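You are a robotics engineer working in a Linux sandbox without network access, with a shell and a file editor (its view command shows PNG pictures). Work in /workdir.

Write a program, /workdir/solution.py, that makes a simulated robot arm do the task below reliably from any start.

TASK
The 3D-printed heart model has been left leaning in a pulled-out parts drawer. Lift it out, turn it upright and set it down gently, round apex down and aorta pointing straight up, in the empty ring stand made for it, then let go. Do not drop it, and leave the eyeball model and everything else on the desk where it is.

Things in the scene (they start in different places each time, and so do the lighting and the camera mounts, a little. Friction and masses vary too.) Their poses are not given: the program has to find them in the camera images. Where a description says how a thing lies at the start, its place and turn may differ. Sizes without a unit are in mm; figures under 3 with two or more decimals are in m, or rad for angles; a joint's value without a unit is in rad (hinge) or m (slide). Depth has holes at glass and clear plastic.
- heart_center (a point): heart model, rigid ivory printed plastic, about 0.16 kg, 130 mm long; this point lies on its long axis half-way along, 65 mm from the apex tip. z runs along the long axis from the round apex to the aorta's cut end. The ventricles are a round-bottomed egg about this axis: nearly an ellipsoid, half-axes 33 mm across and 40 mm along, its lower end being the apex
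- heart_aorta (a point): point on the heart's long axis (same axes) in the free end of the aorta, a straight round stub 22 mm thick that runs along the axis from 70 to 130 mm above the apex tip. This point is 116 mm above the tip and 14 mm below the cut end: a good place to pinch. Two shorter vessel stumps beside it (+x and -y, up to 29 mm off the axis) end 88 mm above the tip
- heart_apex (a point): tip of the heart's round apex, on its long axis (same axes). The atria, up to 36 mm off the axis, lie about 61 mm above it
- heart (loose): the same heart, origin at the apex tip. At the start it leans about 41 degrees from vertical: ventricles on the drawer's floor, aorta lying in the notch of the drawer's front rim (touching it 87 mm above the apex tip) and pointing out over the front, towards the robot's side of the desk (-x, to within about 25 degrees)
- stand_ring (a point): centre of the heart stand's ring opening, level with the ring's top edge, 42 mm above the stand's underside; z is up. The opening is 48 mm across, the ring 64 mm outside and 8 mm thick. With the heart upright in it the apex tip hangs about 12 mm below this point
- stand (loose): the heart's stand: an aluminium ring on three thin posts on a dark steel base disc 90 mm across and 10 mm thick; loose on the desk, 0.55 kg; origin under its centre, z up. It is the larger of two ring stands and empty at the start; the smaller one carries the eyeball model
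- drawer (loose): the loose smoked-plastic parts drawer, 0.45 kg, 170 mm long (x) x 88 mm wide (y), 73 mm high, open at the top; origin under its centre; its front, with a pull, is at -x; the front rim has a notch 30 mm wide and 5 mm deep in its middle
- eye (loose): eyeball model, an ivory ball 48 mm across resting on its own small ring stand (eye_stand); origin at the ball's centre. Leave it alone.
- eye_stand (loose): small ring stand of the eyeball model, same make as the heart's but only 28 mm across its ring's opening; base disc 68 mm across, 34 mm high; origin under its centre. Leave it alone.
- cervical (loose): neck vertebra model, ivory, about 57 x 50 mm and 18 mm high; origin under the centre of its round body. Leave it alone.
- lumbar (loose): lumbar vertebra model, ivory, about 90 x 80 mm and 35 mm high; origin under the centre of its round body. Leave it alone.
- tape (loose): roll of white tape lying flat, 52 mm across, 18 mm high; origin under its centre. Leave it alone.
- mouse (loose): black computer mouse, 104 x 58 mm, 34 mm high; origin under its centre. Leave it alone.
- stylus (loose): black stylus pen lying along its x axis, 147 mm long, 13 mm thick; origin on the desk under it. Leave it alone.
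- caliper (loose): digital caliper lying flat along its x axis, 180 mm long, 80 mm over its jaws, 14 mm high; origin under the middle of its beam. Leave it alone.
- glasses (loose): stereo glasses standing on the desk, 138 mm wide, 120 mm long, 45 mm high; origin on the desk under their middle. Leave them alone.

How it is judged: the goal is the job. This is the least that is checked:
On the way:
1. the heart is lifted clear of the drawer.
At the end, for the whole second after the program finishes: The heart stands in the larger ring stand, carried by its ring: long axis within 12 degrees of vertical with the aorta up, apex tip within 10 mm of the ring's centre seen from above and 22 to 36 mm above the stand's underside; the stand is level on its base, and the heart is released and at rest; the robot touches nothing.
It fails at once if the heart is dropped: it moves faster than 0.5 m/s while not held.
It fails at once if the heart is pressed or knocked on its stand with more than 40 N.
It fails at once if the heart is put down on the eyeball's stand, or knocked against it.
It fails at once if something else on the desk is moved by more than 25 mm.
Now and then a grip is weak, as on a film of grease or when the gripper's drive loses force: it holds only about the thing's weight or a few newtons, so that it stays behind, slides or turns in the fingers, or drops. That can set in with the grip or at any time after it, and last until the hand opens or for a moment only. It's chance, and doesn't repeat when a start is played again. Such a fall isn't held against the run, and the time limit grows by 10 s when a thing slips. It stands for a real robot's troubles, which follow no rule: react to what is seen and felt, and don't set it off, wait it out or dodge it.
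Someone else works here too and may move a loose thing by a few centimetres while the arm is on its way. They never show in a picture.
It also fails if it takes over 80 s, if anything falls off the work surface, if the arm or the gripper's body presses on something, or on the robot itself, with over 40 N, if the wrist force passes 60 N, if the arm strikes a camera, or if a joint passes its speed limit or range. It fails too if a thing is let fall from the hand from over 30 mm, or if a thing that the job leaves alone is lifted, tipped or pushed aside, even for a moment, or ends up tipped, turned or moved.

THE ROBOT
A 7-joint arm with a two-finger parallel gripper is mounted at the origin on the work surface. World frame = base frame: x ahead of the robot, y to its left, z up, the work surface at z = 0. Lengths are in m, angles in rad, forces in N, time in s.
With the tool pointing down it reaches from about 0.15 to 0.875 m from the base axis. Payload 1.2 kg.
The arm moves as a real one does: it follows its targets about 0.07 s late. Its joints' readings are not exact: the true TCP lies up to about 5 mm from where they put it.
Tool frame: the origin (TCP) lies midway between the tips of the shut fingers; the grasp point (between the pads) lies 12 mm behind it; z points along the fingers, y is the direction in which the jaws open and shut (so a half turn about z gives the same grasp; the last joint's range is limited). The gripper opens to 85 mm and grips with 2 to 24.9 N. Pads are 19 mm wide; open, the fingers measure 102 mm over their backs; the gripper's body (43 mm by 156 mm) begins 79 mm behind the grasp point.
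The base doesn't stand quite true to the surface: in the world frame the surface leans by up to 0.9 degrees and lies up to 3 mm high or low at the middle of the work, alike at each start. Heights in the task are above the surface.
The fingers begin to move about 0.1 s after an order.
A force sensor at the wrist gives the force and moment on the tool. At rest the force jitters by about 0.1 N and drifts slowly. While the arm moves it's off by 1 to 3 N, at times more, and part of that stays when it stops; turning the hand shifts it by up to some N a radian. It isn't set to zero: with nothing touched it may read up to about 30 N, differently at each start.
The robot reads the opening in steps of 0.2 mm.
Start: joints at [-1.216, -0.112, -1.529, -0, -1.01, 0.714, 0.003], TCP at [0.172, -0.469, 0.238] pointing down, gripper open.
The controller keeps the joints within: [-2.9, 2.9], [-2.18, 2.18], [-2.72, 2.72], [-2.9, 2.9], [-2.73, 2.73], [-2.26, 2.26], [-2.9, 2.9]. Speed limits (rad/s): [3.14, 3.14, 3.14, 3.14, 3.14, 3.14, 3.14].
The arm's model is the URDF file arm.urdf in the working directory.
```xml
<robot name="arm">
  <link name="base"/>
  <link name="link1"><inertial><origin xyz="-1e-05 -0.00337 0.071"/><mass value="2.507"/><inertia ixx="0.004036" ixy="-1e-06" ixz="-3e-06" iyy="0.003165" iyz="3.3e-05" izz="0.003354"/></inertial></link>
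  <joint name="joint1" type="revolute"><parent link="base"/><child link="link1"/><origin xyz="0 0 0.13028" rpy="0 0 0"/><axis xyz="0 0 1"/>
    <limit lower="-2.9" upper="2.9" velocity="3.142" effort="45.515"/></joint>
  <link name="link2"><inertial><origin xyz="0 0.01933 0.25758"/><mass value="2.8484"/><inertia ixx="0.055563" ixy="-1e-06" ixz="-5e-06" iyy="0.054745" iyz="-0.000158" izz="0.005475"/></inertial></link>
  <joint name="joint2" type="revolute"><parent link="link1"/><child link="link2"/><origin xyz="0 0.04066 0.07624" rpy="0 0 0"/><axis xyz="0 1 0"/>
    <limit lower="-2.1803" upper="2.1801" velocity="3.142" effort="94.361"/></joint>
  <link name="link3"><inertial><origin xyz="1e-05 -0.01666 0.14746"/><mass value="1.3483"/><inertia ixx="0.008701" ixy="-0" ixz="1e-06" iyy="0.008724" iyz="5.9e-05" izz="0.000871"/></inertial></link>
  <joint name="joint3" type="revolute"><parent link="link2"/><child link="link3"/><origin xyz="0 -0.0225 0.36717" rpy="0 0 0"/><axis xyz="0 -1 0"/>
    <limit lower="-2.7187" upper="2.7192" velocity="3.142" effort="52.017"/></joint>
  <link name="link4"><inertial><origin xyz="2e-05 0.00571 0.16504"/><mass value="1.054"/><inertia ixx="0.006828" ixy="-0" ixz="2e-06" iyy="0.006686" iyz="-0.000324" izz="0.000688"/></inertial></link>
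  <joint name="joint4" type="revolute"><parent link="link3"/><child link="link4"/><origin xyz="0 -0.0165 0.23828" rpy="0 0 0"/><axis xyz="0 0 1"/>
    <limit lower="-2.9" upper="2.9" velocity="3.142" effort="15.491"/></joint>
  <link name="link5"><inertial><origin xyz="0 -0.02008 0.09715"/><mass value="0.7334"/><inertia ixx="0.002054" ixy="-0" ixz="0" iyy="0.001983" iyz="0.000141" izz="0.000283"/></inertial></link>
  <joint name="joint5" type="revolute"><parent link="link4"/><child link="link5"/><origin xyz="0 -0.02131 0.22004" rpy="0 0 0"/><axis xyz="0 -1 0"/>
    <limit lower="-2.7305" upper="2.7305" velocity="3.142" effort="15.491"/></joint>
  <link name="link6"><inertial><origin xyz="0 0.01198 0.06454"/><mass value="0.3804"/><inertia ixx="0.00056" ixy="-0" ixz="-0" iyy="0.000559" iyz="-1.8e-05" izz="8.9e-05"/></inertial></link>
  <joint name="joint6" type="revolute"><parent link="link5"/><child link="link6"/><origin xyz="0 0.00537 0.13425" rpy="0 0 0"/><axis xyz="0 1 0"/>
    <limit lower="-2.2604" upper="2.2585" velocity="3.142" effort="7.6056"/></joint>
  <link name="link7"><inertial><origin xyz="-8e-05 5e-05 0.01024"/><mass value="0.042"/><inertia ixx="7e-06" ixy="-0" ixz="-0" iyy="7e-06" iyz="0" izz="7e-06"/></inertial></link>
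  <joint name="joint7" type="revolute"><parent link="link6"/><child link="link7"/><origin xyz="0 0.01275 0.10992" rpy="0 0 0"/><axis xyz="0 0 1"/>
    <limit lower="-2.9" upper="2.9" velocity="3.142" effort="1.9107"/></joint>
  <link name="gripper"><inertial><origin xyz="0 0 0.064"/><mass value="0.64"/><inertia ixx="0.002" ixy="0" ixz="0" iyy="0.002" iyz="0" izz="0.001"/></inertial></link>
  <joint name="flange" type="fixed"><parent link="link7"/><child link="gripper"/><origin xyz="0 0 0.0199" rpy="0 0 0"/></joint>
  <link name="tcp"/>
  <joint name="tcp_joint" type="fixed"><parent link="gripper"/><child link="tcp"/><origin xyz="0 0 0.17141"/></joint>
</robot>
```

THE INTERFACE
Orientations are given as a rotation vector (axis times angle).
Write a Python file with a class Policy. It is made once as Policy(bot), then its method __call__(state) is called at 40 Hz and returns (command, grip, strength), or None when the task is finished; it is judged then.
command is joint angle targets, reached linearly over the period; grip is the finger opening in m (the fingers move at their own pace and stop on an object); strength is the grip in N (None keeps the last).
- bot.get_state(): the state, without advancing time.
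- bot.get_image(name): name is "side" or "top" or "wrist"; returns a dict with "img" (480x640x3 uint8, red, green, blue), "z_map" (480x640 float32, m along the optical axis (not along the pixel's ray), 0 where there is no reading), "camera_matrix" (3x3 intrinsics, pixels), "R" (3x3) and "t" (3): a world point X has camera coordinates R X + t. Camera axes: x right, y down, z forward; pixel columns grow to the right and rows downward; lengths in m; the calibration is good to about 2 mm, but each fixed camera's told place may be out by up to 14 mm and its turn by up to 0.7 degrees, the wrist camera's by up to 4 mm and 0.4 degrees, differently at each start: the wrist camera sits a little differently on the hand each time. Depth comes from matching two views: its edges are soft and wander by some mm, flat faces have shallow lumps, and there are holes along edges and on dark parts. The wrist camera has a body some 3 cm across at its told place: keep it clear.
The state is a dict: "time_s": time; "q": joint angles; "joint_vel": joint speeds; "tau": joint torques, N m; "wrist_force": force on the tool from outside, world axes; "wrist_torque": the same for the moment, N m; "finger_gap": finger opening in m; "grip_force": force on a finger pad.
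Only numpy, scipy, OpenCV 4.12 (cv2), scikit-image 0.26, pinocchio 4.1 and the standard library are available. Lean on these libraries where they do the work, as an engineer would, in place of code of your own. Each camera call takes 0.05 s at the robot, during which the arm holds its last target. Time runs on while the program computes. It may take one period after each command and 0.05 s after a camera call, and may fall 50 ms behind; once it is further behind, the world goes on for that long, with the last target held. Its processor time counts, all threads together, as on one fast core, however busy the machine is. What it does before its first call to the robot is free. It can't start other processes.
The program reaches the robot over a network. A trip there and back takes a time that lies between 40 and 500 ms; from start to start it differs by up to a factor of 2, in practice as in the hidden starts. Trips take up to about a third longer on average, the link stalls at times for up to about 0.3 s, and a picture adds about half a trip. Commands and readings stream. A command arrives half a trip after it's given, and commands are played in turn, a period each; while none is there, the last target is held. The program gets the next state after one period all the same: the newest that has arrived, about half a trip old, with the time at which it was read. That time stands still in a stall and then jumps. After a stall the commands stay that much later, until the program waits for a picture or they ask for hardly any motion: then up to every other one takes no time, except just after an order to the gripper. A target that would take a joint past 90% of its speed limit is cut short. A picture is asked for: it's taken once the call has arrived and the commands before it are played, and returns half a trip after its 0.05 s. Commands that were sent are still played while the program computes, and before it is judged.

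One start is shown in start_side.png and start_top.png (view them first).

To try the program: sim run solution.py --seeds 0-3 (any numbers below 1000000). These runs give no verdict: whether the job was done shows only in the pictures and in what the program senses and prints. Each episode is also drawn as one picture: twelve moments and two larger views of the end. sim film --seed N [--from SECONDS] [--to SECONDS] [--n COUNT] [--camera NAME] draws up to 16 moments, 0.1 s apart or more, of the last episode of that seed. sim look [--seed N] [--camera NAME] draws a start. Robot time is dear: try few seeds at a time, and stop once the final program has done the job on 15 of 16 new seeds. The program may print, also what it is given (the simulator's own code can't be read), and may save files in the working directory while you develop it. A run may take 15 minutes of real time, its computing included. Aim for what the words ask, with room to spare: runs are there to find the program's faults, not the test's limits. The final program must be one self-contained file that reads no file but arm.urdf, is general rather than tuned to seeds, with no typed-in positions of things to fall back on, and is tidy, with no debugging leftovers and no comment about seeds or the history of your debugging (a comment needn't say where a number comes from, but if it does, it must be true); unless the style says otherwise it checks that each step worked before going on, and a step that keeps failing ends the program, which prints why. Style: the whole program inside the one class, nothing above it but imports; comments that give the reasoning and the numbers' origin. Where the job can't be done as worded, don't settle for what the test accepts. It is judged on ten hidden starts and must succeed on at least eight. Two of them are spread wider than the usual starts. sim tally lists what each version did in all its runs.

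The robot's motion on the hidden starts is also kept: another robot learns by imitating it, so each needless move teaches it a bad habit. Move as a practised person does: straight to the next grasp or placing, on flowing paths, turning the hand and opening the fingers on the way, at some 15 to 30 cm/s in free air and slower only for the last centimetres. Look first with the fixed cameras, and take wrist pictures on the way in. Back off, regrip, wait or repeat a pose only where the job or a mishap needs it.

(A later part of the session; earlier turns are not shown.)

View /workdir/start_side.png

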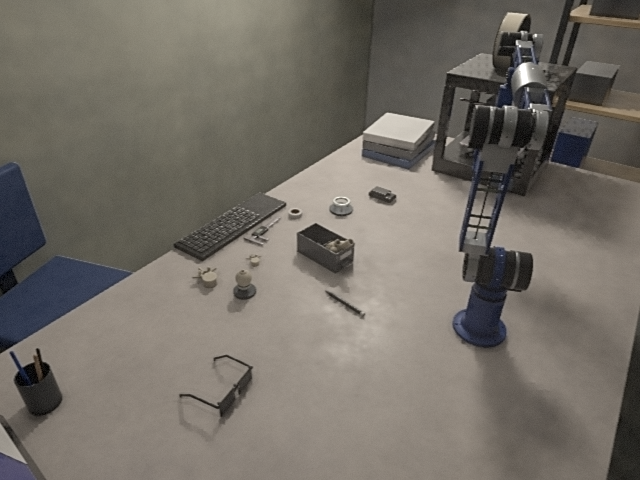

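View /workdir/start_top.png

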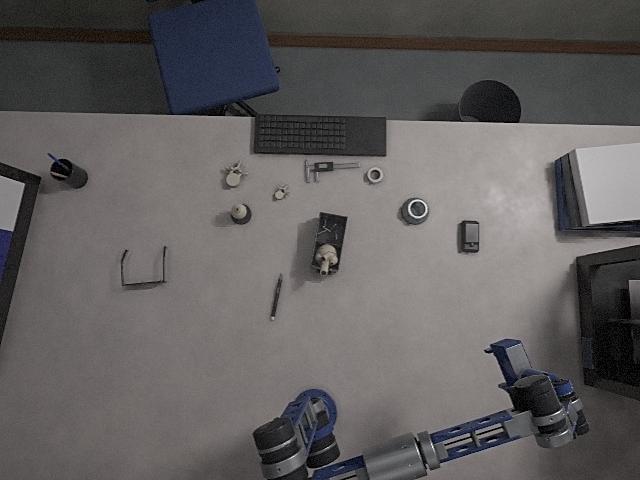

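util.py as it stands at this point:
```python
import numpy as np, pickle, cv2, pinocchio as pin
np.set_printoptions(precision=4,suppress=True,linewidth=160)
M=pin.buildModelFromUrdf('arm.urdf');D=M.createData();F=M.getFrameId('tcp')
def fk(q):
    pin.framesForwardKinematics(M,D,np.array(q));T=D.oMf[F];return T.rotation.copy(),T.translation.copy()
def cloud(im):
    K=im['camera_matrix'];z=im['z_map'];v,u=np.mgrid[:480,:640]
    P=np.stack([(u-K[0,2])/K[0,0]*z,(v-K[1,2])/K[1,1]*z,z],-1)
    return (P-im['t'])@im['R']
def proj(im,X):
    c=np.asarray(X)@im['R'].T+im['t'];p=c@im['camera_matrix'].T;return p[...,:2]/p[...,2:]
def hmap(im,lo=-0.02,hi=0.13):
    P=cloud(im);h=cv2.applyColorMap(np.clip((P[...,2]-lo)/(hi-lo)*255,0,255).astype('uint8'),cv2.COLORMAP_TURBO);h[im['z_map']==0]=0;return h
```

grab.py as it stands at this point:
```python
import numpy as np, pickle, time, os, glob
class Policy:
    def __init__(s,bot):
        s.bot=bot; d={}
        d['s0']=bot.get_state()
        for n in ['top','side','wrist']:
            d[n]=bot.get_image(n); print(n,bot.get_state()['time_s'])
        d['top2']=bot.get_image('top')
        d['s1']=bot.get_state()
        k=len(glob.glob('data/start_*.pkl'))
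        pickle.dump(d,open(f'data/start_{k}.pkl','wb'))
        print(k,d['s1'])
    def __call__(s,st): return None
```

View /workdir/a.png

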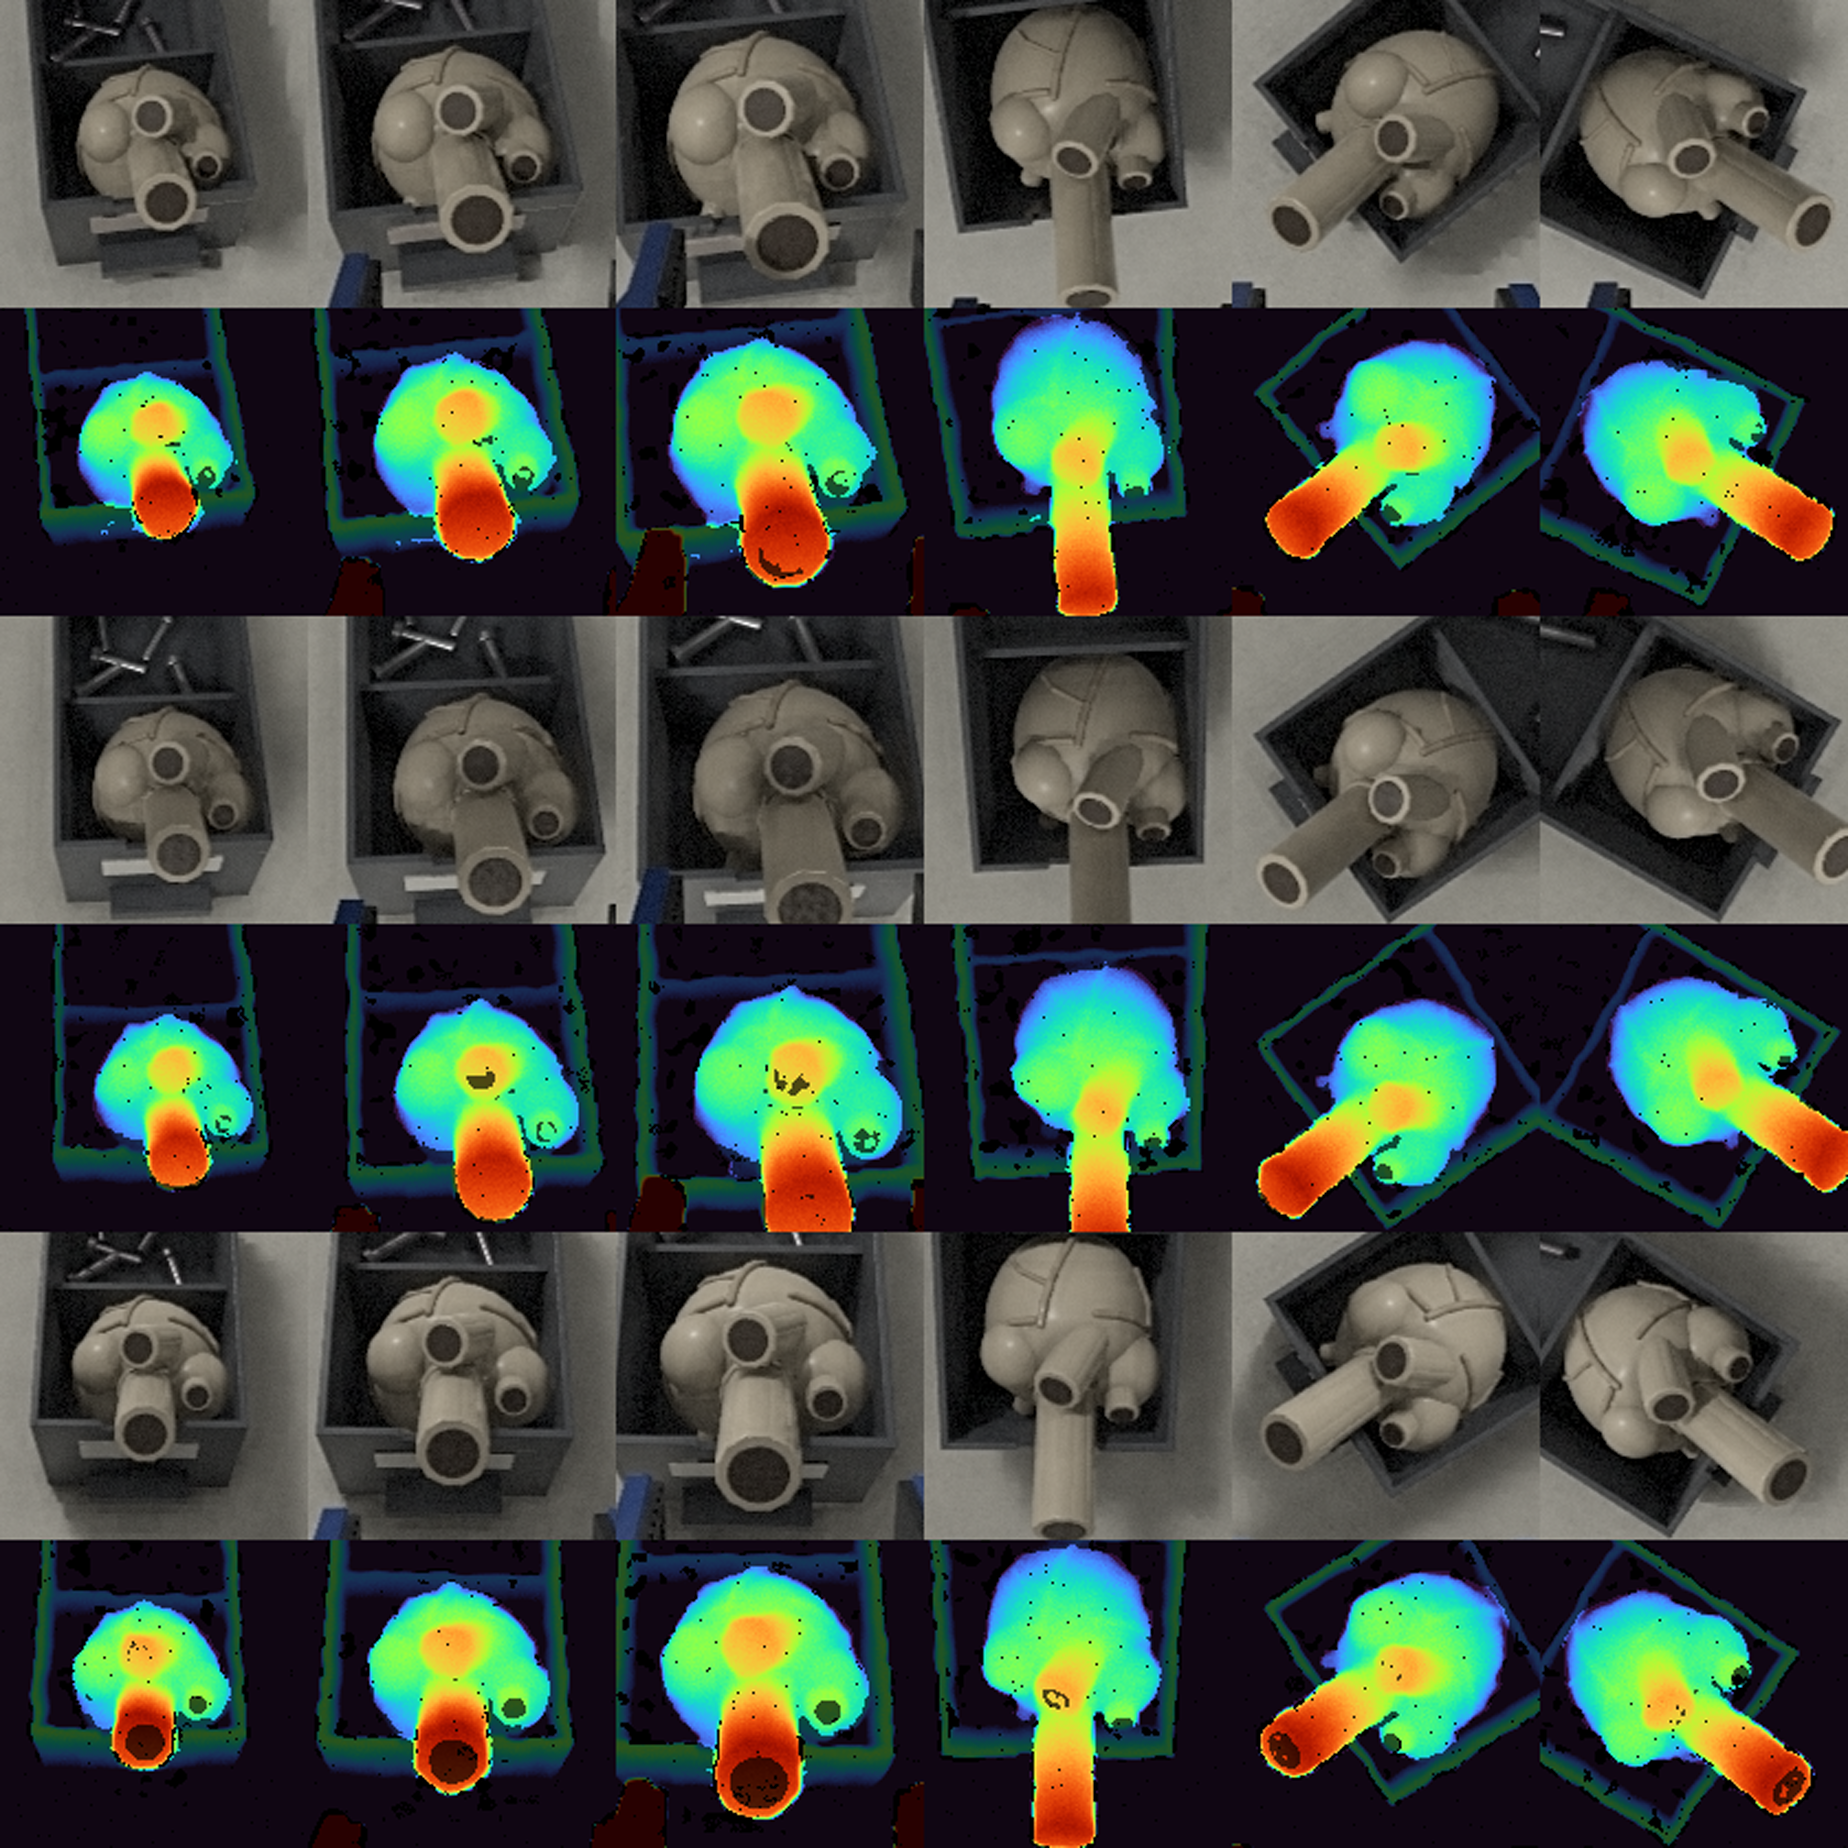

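```bash
cd /workdir; cat > fitm.py <<'E'
from util import *
from scipy.optimize import least_squares
from scipy.spatial.transform import Rotation as Ro
from scipy import ndimage as ni
C=pickle.load(open('data/C.pkl','rb'))
def cyl(X,a,b,r):
    d=b-a;L=np.linalg.norm(d);d=d/L;t=(X-a)@d;rr=np.linalg.norm(X-a-t[:,None]*d,axis=1)-r;tt=abs(t-L/2)-L/2
    return np.minimum(np.maximum(rr,tt),0)+np.hypot(np.maximum(rr,0),np.maximum(tt,0))
def ell(X,c,r):
    k0=np.linalg.norm((X-c)/r,axis=1);k1=np.linalg.norm((X-c)/r**2,axis=1);return k0*(k0-1)/k1
def parts(X,m):
    A=np.array
    return np.stack([ell(X,A([0,0,40.]),A([33,33,40.])),cyl(X,A([0,0,60.]),A([0,0,130.]),11),
      ell(X,m[0:3],m[[3,3,4]]),ell(X,m[5:8],m[[8,8,9]]),cyl(X,np.r_[m[10:12],60],m[12:15],m[15]),cyl(X,np.r_[m[16:18],62],m[18:21],m[21])])
m0=np.array([5,21,61,14,14, 0,-22,61,14,14, 20,-6,20,3,88,8, 0,-22,0,-22,86,6.])
Ps=[];T=[]
rng=np.random.default_rng(0)
for f,im,m,tip,a in C:
    z=im['z_map'];zz=np.where(z>0,z,np.nan);e=(ni.maximum_filter(z,3)-ni.minimum_filter(np.where(z>0,z,9),3))<.006
    P=cloud(im)[ni.binary_erosion(m,iterations=1)&e]*1e3;P=P[rng.choice(len(P),700)];Ps.append(P)
    y=np.cross(a,[0,0,1.]);y/=np.linalg.norm(y);R=np.c_[np.cross(y,a),y,a]
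    T.append((R,tip*1e3-a*130))
def loc(i,x): 
    R=Ro.from_rotvec(x[:3]/100).as_matrix()@T[i][0];return (Ps[i]-T[i][1]-x[3:])@R,R
xs=np.zeros((len(C),6));m=m0.copy()
for it in range(8):
    for i in range(len(C)):
        xs[i]=least_squares(lambda x:parts(loc(i,x)[0],m).min(0),xs[i],loss='soft_l1' if it<1 else 'cauchy').x
    X=np.vstack([loc(i,xs[i])[0] for i in range(len(C))])
    m=least_squares(lambda m:np.r_[parts(X,m).min(0),(m-m0)*.3],m,loss='cauchy').x
    r=parts(X,m).min(0);print(m.round(1),np.median(abs(r)))
for i in range(len(C)):
    R=loc(i,xs[i])[1];o=T[i][1]+xs[i,3:];print(o.round(1),(o+R[:,2]*116).round(1),np.degrees([np.arccos(R[2,2]),np.arctan2(-R[1,2],-R[0,2]),np.arctan2(R[2,1],R[2,0])]).round(1))
pr=parts(X,m);k=pr.argmin(0)
for j in range(6):print(j,(k==j).sum(),np.percentile(r[k==j],[5,25,50,75,95]))
img=np.zeros((900,1800,3),'uint8')
col=cv2.applyColorMap(np.clip(r*40+128,0,255).astype('uint8')[None],cv2.COLORMAP_JET)[0]
for j,(a,b,dd,off) in enumerate([(0,2,1,0),(1,2,0,0),(0,1,2,65)]):
    for n in np.argsort(X[:,dd]):cv2.circle(img,(int(300+600*j+X[n,a]*6),int(850-(X[n,b]+off)*6)),2,col[n].tolist(),-1)
cv2.imwrite('a.png',img)
E
python fitm.py
```

View /workdir/a.png

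```text
[  6.6  19.   60.2  14.5  15.1  -0.8 -20.2  61.5  15.6  15.4  18.5  -7.4  21.6   4.3  87.5   8.3   2.4 -22.9   1.1 -20.4  82.8   6.1] 0.5062856453068151
[  7.4  19.1  60.6  14.1  14.6  -0.5 -20.1  61.6  15.6  15.5  18.7  -7.5  21.8   4.3  87.5   8.2   2.9 -22.7   1.3 -20.4  82.8   6.1] 0.46928648898807784
[  7.6  19.1  60.7  13.9  14.4  -0.4 -20.2  61.6  15.5  15.6  18.7  -7.5  21.8   4.3  87.6   8.3   2.9 -22.5   1.5 -20.4  82.9   6.1] 0.46356461047324526
[  7.7  19.1  60.8  13.9  14.3  -0.3 -20.2  61.6  15.5  15.6  18.8  -7.5  21.8   4.3  87.6   8.3   3.  -22.5   1.5 -20.4  83.    6.1] 0.4619078582174652
[  7.7  19.1  60.8  13.9  14.3  -0.3 -20.2  61.6  15.5  15.6  18.8  -7.6  21.8   4.3  87.6   8.3   3.  -22.5   1.5 -20.4  83.    6.1] 0.46139988755406885
[  7.7  19.   60.8  13.9  14.3  -0.3 -20.2  61.7  15.5  15.6  18.8  -7.6  21.8   4.3  87.6   8.3   3.  -22.5   1.5 -20.4  83.    6.1] 0.4614885406821292
[  7.8  19.   60.8  13.9  14.3  -0.3 -20.2  61.7  15.5  15.6  18.8  -7.6  21.8   4.3  87.6   8.3   3.  -22.5   1.5 -20.4  83.    6.1] 0.46150952115705046
[  7.8  19.   60.8  13.9  14.3  -0.3 -20.2  61.7  15.5  15.6  18.8  -7.6  21.8   4.3  87.6   8.3   3.  -22.5   1.5 -20.4  83.    6.1] 0.4614921013911002
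[461.3 331.7  11.2] [384.4 331.5  98.1] [41.5  0.2  7.9]
[462.  333.   11.6] [384.8 330.7  98.2] [41.7  1.7  7.9]
[462.2 332.9  11.4] [385.4 330.9  98.3] [41.5  1.5  8.4]
[463.4 332.4   9. ] [386.5 331.   95.8] [41.5  1.1  7.5]
[463.3 336.8  10.2] [386.5 335.5  97.1] [41.5  1.   8.1]
[459.1 329.9   9.4] [382.5 328.6  96.5] [41.3  0.9  8.2]
[ 498.3 -120.5    8.5] [442.5 -68.4  95.8] [ 41.2 -43.1   5.7]
[ 499.1 -120.7    9.2] [442.1 -69.5  96.2] [ 41.4 -41.9   5.7]
[ 499.  -120.5    9.2] [441.9 -70.1  96.7] [ 41.  -41.5   5.9]
[ 500.6 -122.    10.5] [443.  -70.4  97. ] [ 41.8 -41.8   6.5]
[ 501.  -122.9   10.4] [443.5 -72.5  97.7] [ 41.2 -41.2   5.8]
[ 501.6 -119.4   10.2] [443.1 -68.7  96.6] [ 41.9 -40.8   6.2]
[587.2 -11.9  13.2] [513.4 -37.8  98.9] [42.4 19.3  0.3]
[587.1 -11.6  13. ] [514.2 -38.6  99. ] [42.1 20.3  0.6]
[587.3 -11.7  12.9] [514.1 -38.3  98.9] [42.2 20.   0.5]
[587.6  -9.7  11.2] [515.1 -36.   97.8] [41.7 19.9  0.9]
[587.2  -8.9  11.2] [514.8 -35.8  97.8] [41.7 20.4  0.5]
[587.5 -10.4  12.1] [514.1 -36.8  97.9] [42.3 19.8  0.8]
0 4909 [-2.6835 -0.8805 -0.2107  0.3409  1.4494]
1 3223 [-0.7987 -0.2549  0.1631  0.5966  1.2825]
2 1635 [-0.9902 -0.4102  0.0074  0.4129  1.0239]
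3 870 [-0.8916 -0.3477  0.0017  0.3451  0.8534]
4 1575 [-0.9849 -0.4119  0.0057  0.3789  0.9467]
5 388 [-0.923  -0.3301 -0.0403  0.3713  0.8584]
```

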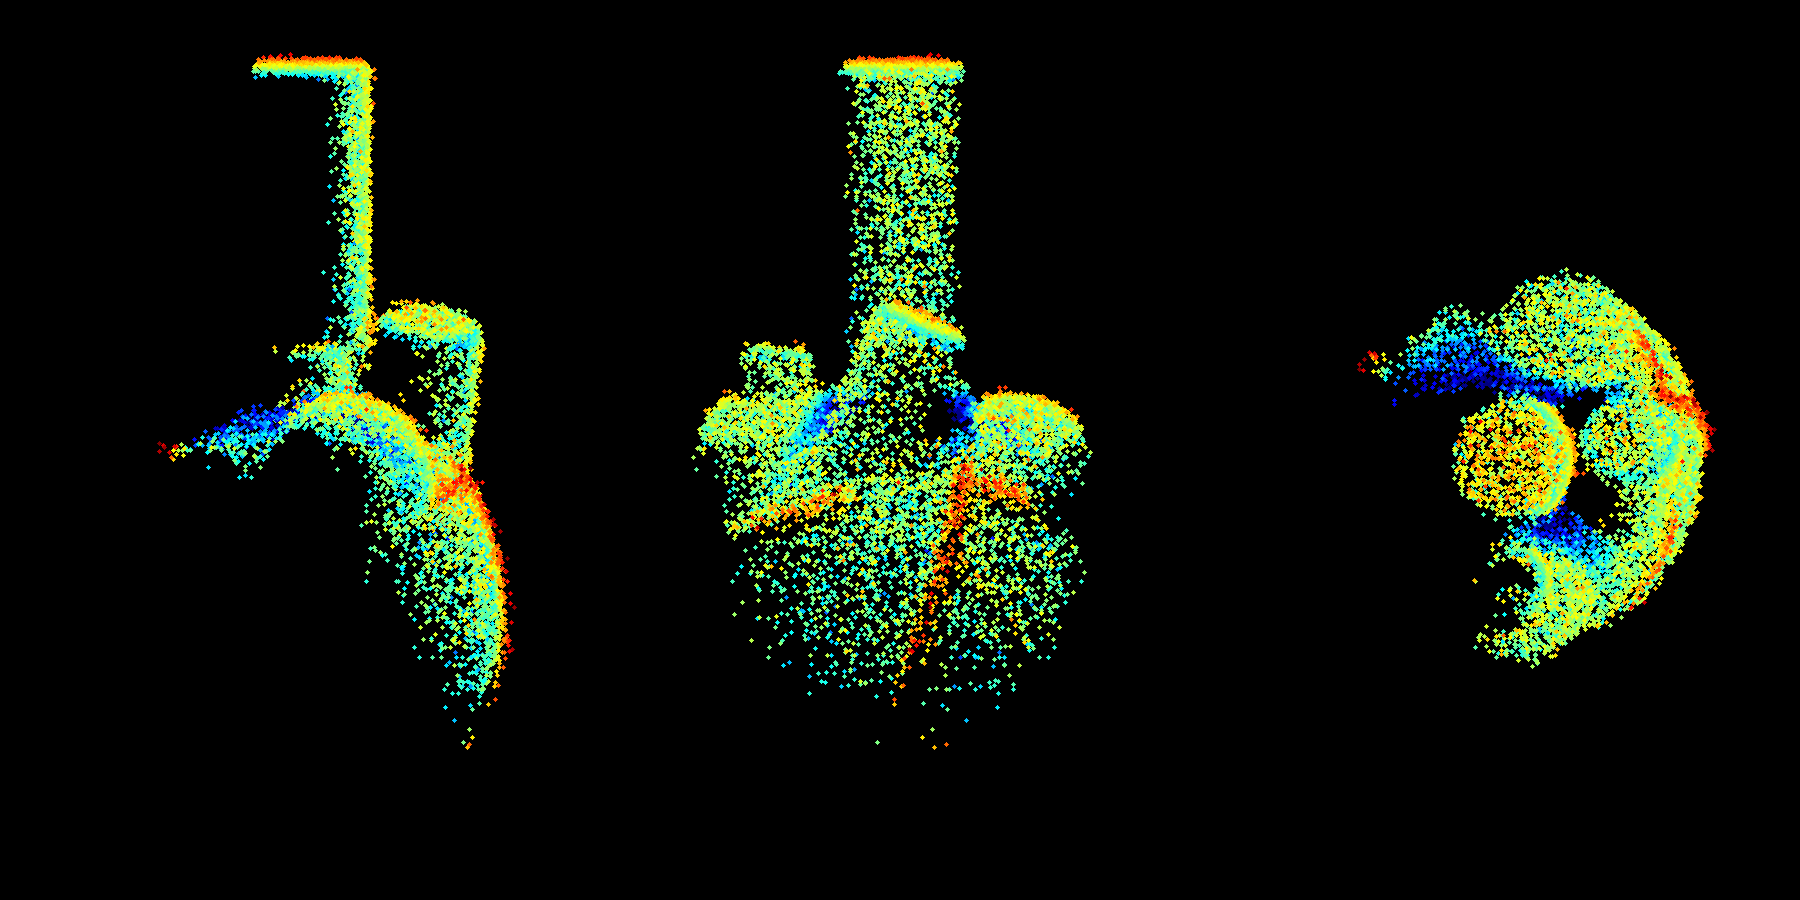

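```bash
cd /workdir; cat > v4.py <<'E'
from util import *
import glob
from scipy import ndimage as ni
L=[]
for k in range(6):
    d=pickle.load(open(f'data/start_{k}.pkl','rb'));L.append((d['wrist'],d['s1']))
for f in sorted(glob.glob('data/g2*')):
    ims,log=pickle.load(open(f,'rb'));w=[i for i in ims if i['name']=='wrist']
    L+=[(w[j],w[j]['st']) for j in (0,2,4,8)]
R,p=fk(L[0][1]['q']);im=L[0][0];Rc=R.T@im['R'].T;pc=R.T@(-im['R'].T@im['t']-p);print(repr(Rc),pc, pin.log3(Rc))
tiles=[]
for im,st in L:
    im=dict(im,R=Rc.T,t=-Rc.T@pc);P=cloud(im)*1e3;z=im['z_map'];gap=st['finger_gap']*1e3
    e=(ni.maximum_filter(z,3)-ni.minimum_filter(np.where(z>0,z,9),3))<.004
    m=e&(z>0)&(abs(P[...,0])<25)&(P[...,2]>-60)&(P[...,2]<12)&(abs(abs(P[...,1])-gap/2-5)<25)
    X=P[m];t=np.zeros((300,400,3),'uint8');o=[]
    for s,c in((1,(0,0,255)),(-1,(0,255,0))):
        Y=X[X[:,1]*s>0]
        for x in Y: t[int(50-x[2]*4),int(100+x[0]*4)]=c;t[int(50-x[2]*4),int(280+(x[1]*s-gap/2)*4)]=c
        zt=np.percentile(Y[:,2],99);B=Y[(Y[:,2]>zt-20)]
        o.append([np.percentile(B[:,0],20),np.median(B[:,1])-s*gap/2,zt,len(B)])
    t[50]=90;t[:,100]=90;t[:,280]=90;tiles.append(t);print(gap,np.round(o,1).ravel())
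cv2.imwrite('a.png',np.vstack([np.hstack(tiles[j:j+3]) for j in range(0,18,3)][:4]))
E
python v4.py
```

View /workdir/a.png

```text
array([[-0.0011,  0.9523,  0.3051],
       [-1.    , -0.0009, -0.0007],
       [-0.0004, -0.3051,  0.9523]]) [-0.0848  0.0075 -0.1505] [-0.2429  0.2438 -1.5581]
84.56400000000001 [ -8.3   1.5  -6.2 327.   -8.5  -2.2  -6.3 711. ]
84.56400000000001 [ -7.8   1.   -5.5 411.   -7.2  -1.5  -5.4 639. ]
84.56400000000001 [ -9.1   4.1  -6.4 378.   -9.3   1.3  -6.4 684. ]
84.56400000000001 [-10.8   1.5  -8.2 453.  -10.8  -1.1  -7.6 729. ]
84.56400000000001 [-11.5   1.8  -3.4 416.  -11.5  -1.1  -3.5 681. ]
84.56400000000001 [-13.9   1.1  -4.7 383.  -13.5  -2.   -5.2 619. ]
84.56400000000001 [-13.8   1.2  -4.2 379.  -13.4  -1.8  -4.8 687. ]
50.05800000000001 [-13.7   1.7  -3.3 276.  -13.5  -4.1  -5.5 432. ]
50.05800000000001 [-13.8   2.   -4.1 284.  -13.5  -4.8  -4.2 390. ]
50.05800000000001 [-13.8   1.4  -3.9 326.  -13.7  -4.9  -4.1 345. ]
84.56400000000001 [ -8.3   1.2  -7.1 408.   -8.4  -2.3  -7.2 704. ]
50.05800000000001 [ -8.5   1.6  -6.1 369.   -8.7  -5.   -6.6 442. ]
50.05800000000001 [ -8.6   1.6  -6.2 376.   -8.7  -4.8  -6.3 434. ]
50.05800000000001 [ -8.5   1.6  -6.4 367.   -8.6  -4.9  -6.2 443. ]
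84.56400000000001 [-11.    1.9  -7.8 456.  -10.7  -1.2  -7.4 698. ]
50.05800000000001 [-11.4   2.5  -6.8 362.  -11.   -3.9  -6.8 401. ]
50.05800000000001 [-11.4   2.3  -7.3 356.  -10.9  -3.9  -7.  401. ]
50.05800000000001 [-11.3   2.4  -6.8 366.  -11.   -3.9  -7.1 405. ]
```

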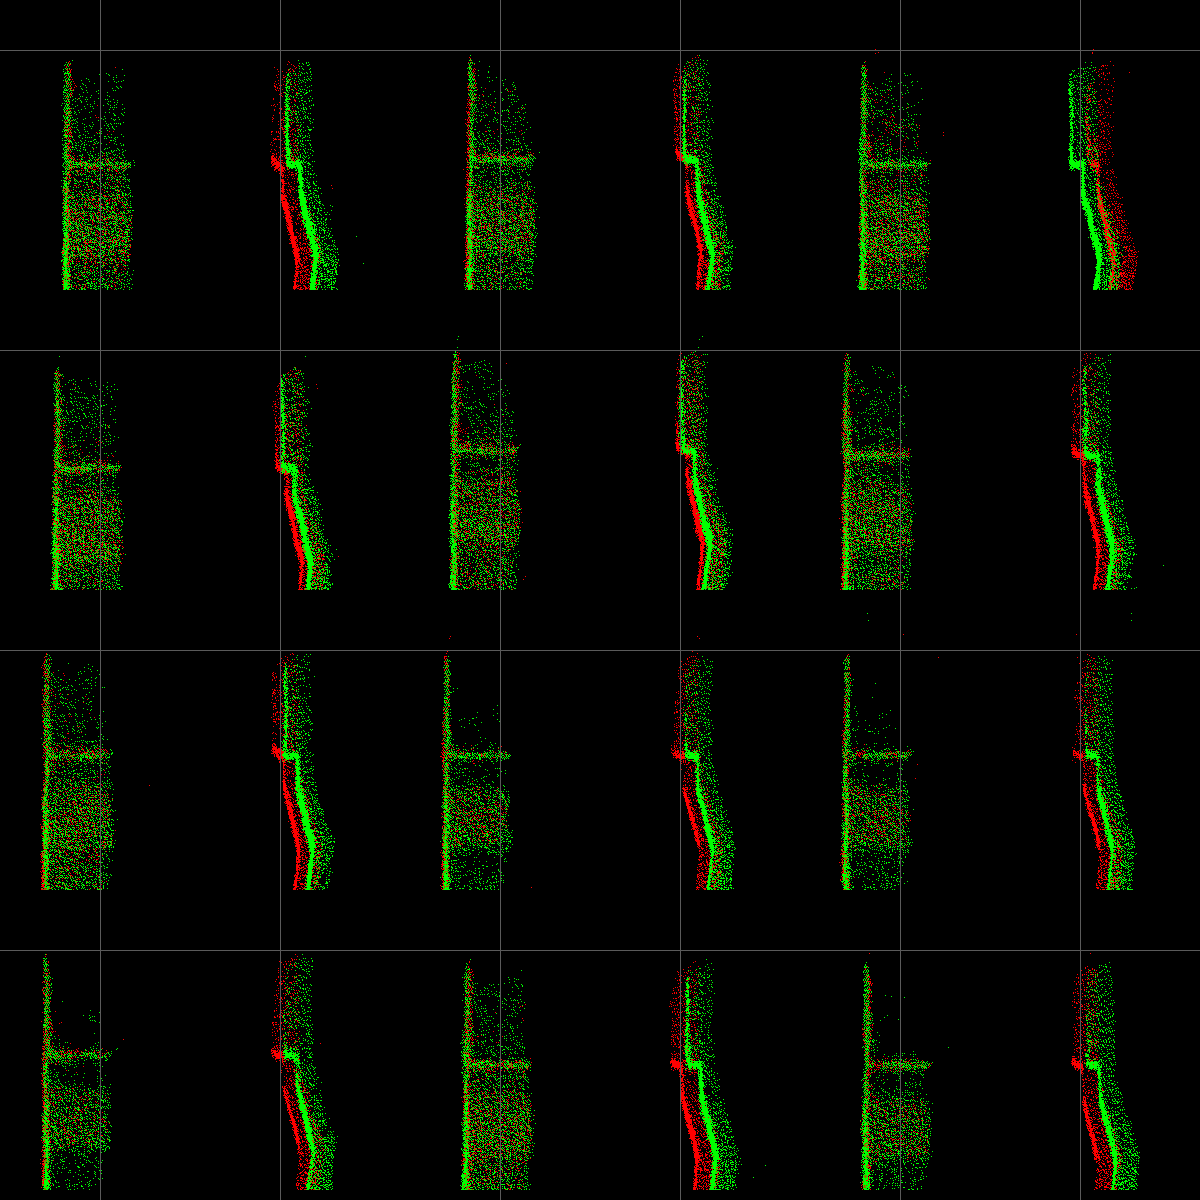

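```bash
cd /workdir; cat > v5.py <<'E'
from util import *
import glob
ims,log=pickle.load(open('data/g2_50_-4.pkl','rb'))
for i,(st,qc) in enumerate(log[110:200:2]):
    print(round(st['time_s'],3),(fk(qc)[1]*1e3).round(1),(fk(st['q'])[1]*1e3).round(1),st['wrist_force'].round(1),round(st['finger_gap'],4), (st['q']-qc)[:3])
C=pickle.load(open('data/C.pkl','rb'))
for f,im,m,tip,a in C[::3]:
    P=cloud(im);g=cv2.GaussianBlur(im['img'],(3,3),0).astype(float)+1;desk=(abs(P[...,2])<.006)&(im['z_map']>0)
    w=np.median(g[desk],0);n=g/w;r=n[...,0]/n[...,2]
    o=(~m)&(P[...,2]>.02)&(im['z_map']>0)&(np.linalg.norm(P-tip,axis=-1)<.15)
    print(w,np.percentile(r[m],[2,10,50,90]),np.percentile(n[m].mean(1),[2,10,50]),'other',np.percentile(r[o],[50,90,98]),np.percentile(n[o].mean(1),[10,50,90]))
f,im,m,tip,a=C[15];P=cloud(im)[im['z_map']>0];d=a[:2]/np.linalg.norm(a[:2]);s=(P[:,:2]-[.5876,-.0097])@d;l=(P[:,:2]-[.5876,-.0097])@[d[1],-d[0]]
img=np.zeros((700,1400,3),'uint8')
for k,c in ((abs(l)<.006,(0,255,0)),((abs(l)>.02)&(abs(l)<.033),(0,0,255))):
    for x,z in zip(s[k],P[k,2]):cv2.circle(img,(int(700+x*5000),int(650-z*5000)),1,c,-1)
img[:,::50]+=50;img[::50]+=50
cv2.imwrite('a.png',img)
E
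python v5.py
```

View /workdir/a.png

```text
3.725 [440.7 -74.2 191.2] [419.4 -98.7 193.3] [6.6 0.7 1.1] 0.0846 [-0.0549 -0.0183  0.0199]
3.775 [441.2 -73.4 191.1] [423.2 -93.3 193. ] [ 6.8 -0.3  1. ] 0.0846 [-0.0447 -0.0179  0.0158]
3.808 [441.5 -72.9 191. ] [425.4 -90.  192.7] [7.4 1.1 0.4] 0.0846 [-0.0385 -0.0173  0.0134]
3.867 [441.7 -72.7 191. ] [429.2 -85.  192.4] [ 5.7  0.8 -0.2] 0.0846 [-0.028  -0.0151  0.0097]
3.925 [441.7 -72.7 191. ] [432.7 -81.2 192.2] [7.  0.7 1.3] 0.0846 [-0.0193 -0.0122  0.0068]
3.975 [441.7 -72.7 191. ] [435.1 -78.6 192. ] [ 6.  -1.   1.2] 0.0846 [-0.0134 -0.0096  0.0048]
4.583 [441.9 -72.6 190.7] [441.6 -72.7 190.9] [ 5.5 -0.4  0.5] 0.0846 [-0.0008 -0.0005  0.0004]
4.633 [442.6 -72.3 189.9] [441.7 -72.7 191. ] [ 5.5 -0.3  0.3] 0.0846 [-0.0035 -0.0021  0.0013]
4.683 [443.9 -71.8 188.2] [441.7 -72.6 191. ] [ 5.8 -0.1  0.4] 0.0846 [-0.0088 -0.0054  0.0031]
4.733 [445.9 -71.  185.7] [441.7 -72.6 191. ] [ 5.4 -0.2  0.4] 0.0846 [-0.0168 -0.0104  0.0058]
4.783 [448.6 -69.9 182.5] [441.7 -72.6 191. ] [ 5.7 -0.4  0.4] 0.0846 [-0.0271 -0.0171  0.0092]
4.833 [451.7 -68.7 178.6] [441.7 -72.6 191. ] [ 5.6 -0.1  0.2] 0.0846 [-0.0391 -0.0254  0.013 ]
4.883 [455.2 -67.3 174.3] [441.7 -72.6 191. ] [ 5.4 -0.3  0.5] 0.0846 [-0.0522 -0.035   0.017 ]
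4.925 [458.7 -65.9 169.9] [441.7 -72.6 191. ] [ 5.7 -0.   0.2] 0.0846 [-0.0655 -0.0452  0.021 ]
4.983 [462.2 -64.5 165.7] [441.9 -72.8 190.9] [5.2 0.1 0.1] 0.0838 [-0.0778 -0.0551  0.0243]
5.033 [465.3 -63.2 161.8] [442.5 -73.2 190.3] [ 6.1 -0.1 -0.3] 0.0794 [-0.0882 -0.0634  0.0266]
5.083 [467.9 -62.2 158.5] [443.6 -73.9 189.1] [ 6.4 -0.9  0.6] 0.0735 [-0.0958 -0.0689  0.0275]
5.133 [469.9 -61.4 156. ] [445.6 -74.8 186.9] [ 6.6 -1.7 -0.3] 0.0674 [-0.0973 -0.0709  0.0267]
5.183 [471.3 -60.9 154.4] [448.  -72.7 184. ] [ 5.5 -0.8  0.5] 0.0609 [-0.0916 -0.069   0.0248]
5.225 [472.  -60.6 153.5] [449.9 -71.  180.8] [ 5.6 -2.2  0.4] 0.0556 [-0.0844 -0.0655  0.0223]
5.283 [472.2 -60.5 153.3] [453.7 -69.6 176.3] [ 6.  -0.8 -0.9] 0.0517 [-0.0706 -0.0562  0.018 ]
5.317 [472.2 -60.5 153.3] [456.1 -68.6 173.4] [ 7.  -1.6  0.9] 0.0509 [-0.0614 -0.0497  0.0154]
5.925 [472.3 -60.4 153.1] [472.4 -59.4 153.1] [ 5.6  0.1 -0.1] 0.0501 [ 0.0019 -0.0002 -0.0001]
5.983 [472.8 -60.2 152.5] [472.4 -59.7 153.1] [5.9 0.  0.3] 0.0501 [-0.0004 -0.0018  0.0003]
6.025 [473.7 -59.9 151.3] [472.3 -59.9 153.1] [ 5.9 -0.2  0.2] 0.0501 [-0.0039 -0.005   0.001 ]
6.083 [475.1 -59.3 149.6] [472.3 -60.1 153.1] [ 5.9 -0.  -0.2] 0.0501 [-0.0091 -0.0098  0.002 ]
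6.125 [477.  -58.6 147.3] [472.3 -60.3 153.1] [ 6.1 -0.1  0.1] 0.0501 [-0.0156 -0.0162  0.0033]
6.183 [479.2 -57.7 144.6] [472.2 -60.4 153.1] [6.2 0.  0.4] 0.0501 [-0.0232 -0.0239  0.0048]
6.233 [481.6 -56.7 141.6] [472.3 -60.5 153.1] [ 5.7 -0.1  0.3] 0.0501 [-0.0313 -0.0325  0.0063]
6.283 [484.1 -55.7 138.5] [472.2 -60.6 153.1] [6.2 0.1 0.3] 0.0501 [-0.0395 -0.0417  0.0076]
6.325 [486.5 -54.8 135.5] [472.2 -60.6 153.1] [6.  0.1 0.4] 0.0501 [-0.0473 -0.0507  0.0089]
6.375 [488.7 -53.9 132.8] [472.4 -60.7 152.9] [ 5.8  0.4 -0.1] 0.0501 [-0.054  -0.0584  0.0099]
6.417 [490.5 -53.2 130.5] [473.  -61.1 152.7] [6.1 0.3 0.1] 0.0501 [-0.0589 -0.0639  0.0107]
6.475 [492.  -52.6 128.8] [474.4 -61.9 151.5] [ 5.8 -0.6  0.7] 0.0501 [-0.0611 -0.0652  0.0107]
6.533 [492.9 -52.2 127.6] [476.  -62.8 149.1] [4.7 0.1 0.8] 0.0501 [-0.0609 -0.0624  0.0096]
6.575 [493.4 -52.  127. ] [478.  -62.4 147. ] [6.5 0.  1.3] 0.0501 [-0.0564 -0.0582  0.0085]
6.617 [493.5 -52.  126.9] [479.4 -60.7 144.3] [6.2 0.7 1.1] 0.0501 [-0.0497 -0.0521  0.0073]
6.675 [493.5 -52.  126.9] [482.2 -59.  140.3] [5.9 0.8 0.2] 0.0501 [-0.0393 -0.0416  0.0051]
8.375 [493.6 -52.  126.9] [493.5 -52.2 126.6] [ 5.9 -0.3 -0. ] 0.0501 [-0.001  -0.0002 -0.001 ]
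8.425 [493.7 -51.9 127.2] [493.5 -52.2 126.6] [ 6.1 -0.5  0.2] 0.0501 [-0.0032 -0.0017 -0.0034]
8.475 [494.  -51.8 127.6] [493.5 -52.2 126.6] [ 6.  -0.5  0.1] 0.0501 [-0.0077 -0.0047 -0.0085]
8.525 [494.4 -51.6 128.4] [493.5 -52.2 126.6] [ 6.1 -0.4 -0. ] 0.0501 [-0.0152 -0.0098 -0.0169]
8.575 [495.  -51.4 129.6] [493.5 -52.2 126.6] [ 6.1 -0.5  0. ] 0.0501 [-0.026  -0.0174 -0.0291]
8.625 [495.9 -51.  131.1] [493.5 -52.2 126.6] [ 6.1 -0.2 -0.1] 0.0501 [-0.0401 -0.0277 -0.0456]
8.675 [497.  -50.6 133.1] [493.5 -52.2 126.6] [ 6.  -0.2 -0.1] 0.0501 [-0.0576 -0.0411 -0.0664]
[142. 140. 132.] [1.0591 1.0873 1.1329 1.1952] [0.3252 0.3878 0.7405] other [0.9296 1.0044 1.1686] [0.1307 0.3564 0.5147]
[144. 142. 134.] [1.0691 1.0997 1.1425 1.1772] [0.3425 0.4612 0.713 ] other [0.8961 0.994  1.1632] [0.1192 0.2311 0.5076]
[141. 139. 130.] [1.0492 1.0735 1.1188 1.161 ] [0.3382 0.4069 0.6456] other [0.9064 1.0074 1.1433] [0.1247 0.339  0.5909]
[138. 136. 127.] [1.0518 1.0817 1.1248 1.1631] [0.3618 0.4632 0.6246] other [0.8849 0.987  1.1232] [0.1497 0.3223 0.5772]
[142. 139. 131.] [1.0477 1.0716 1.1106 1.1948] [0.317  0.3752 0.7297] other [0.9225 1.0148 1.23  ] [0.1217 0.3011 0.5637]
[137. 135. 127.] [1.063  1.0894 1.1169 1.1588] [0.3692 0.5228 0.9113] other [0.8773 0.9741 1.1588] [0.1782 0.4163 0.5323]
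```

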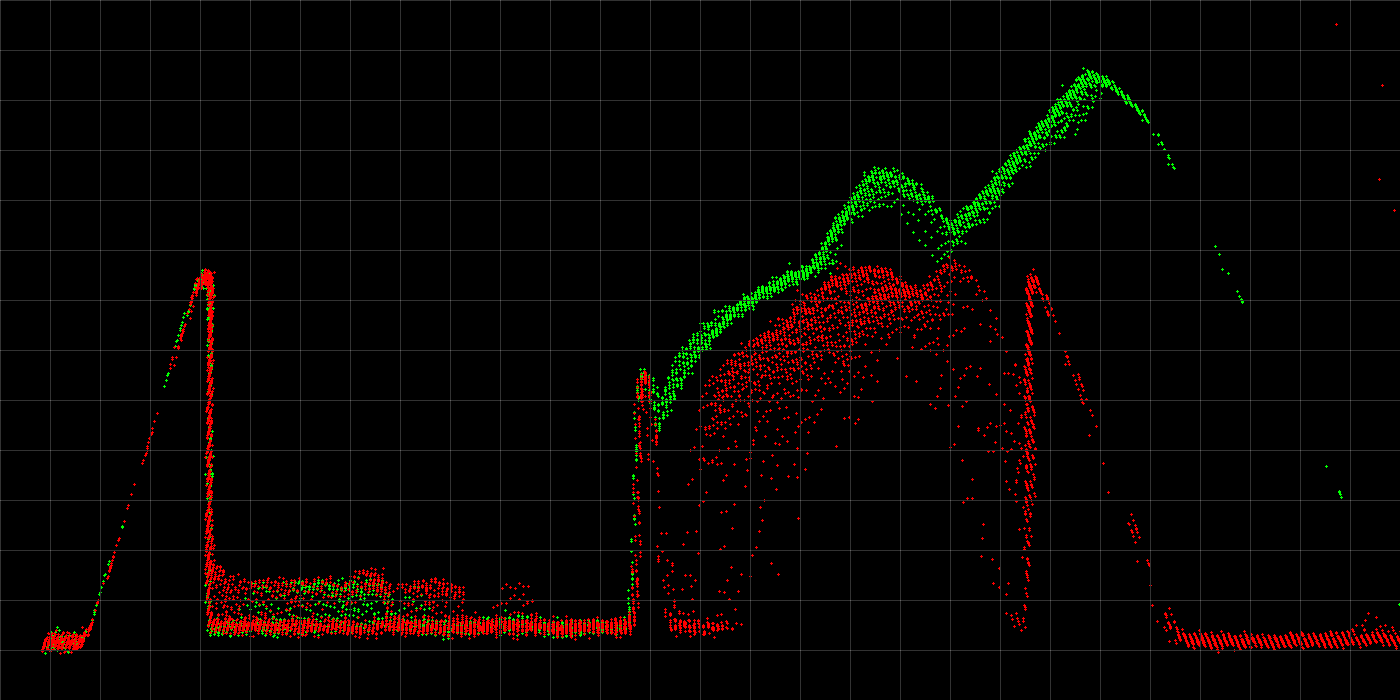

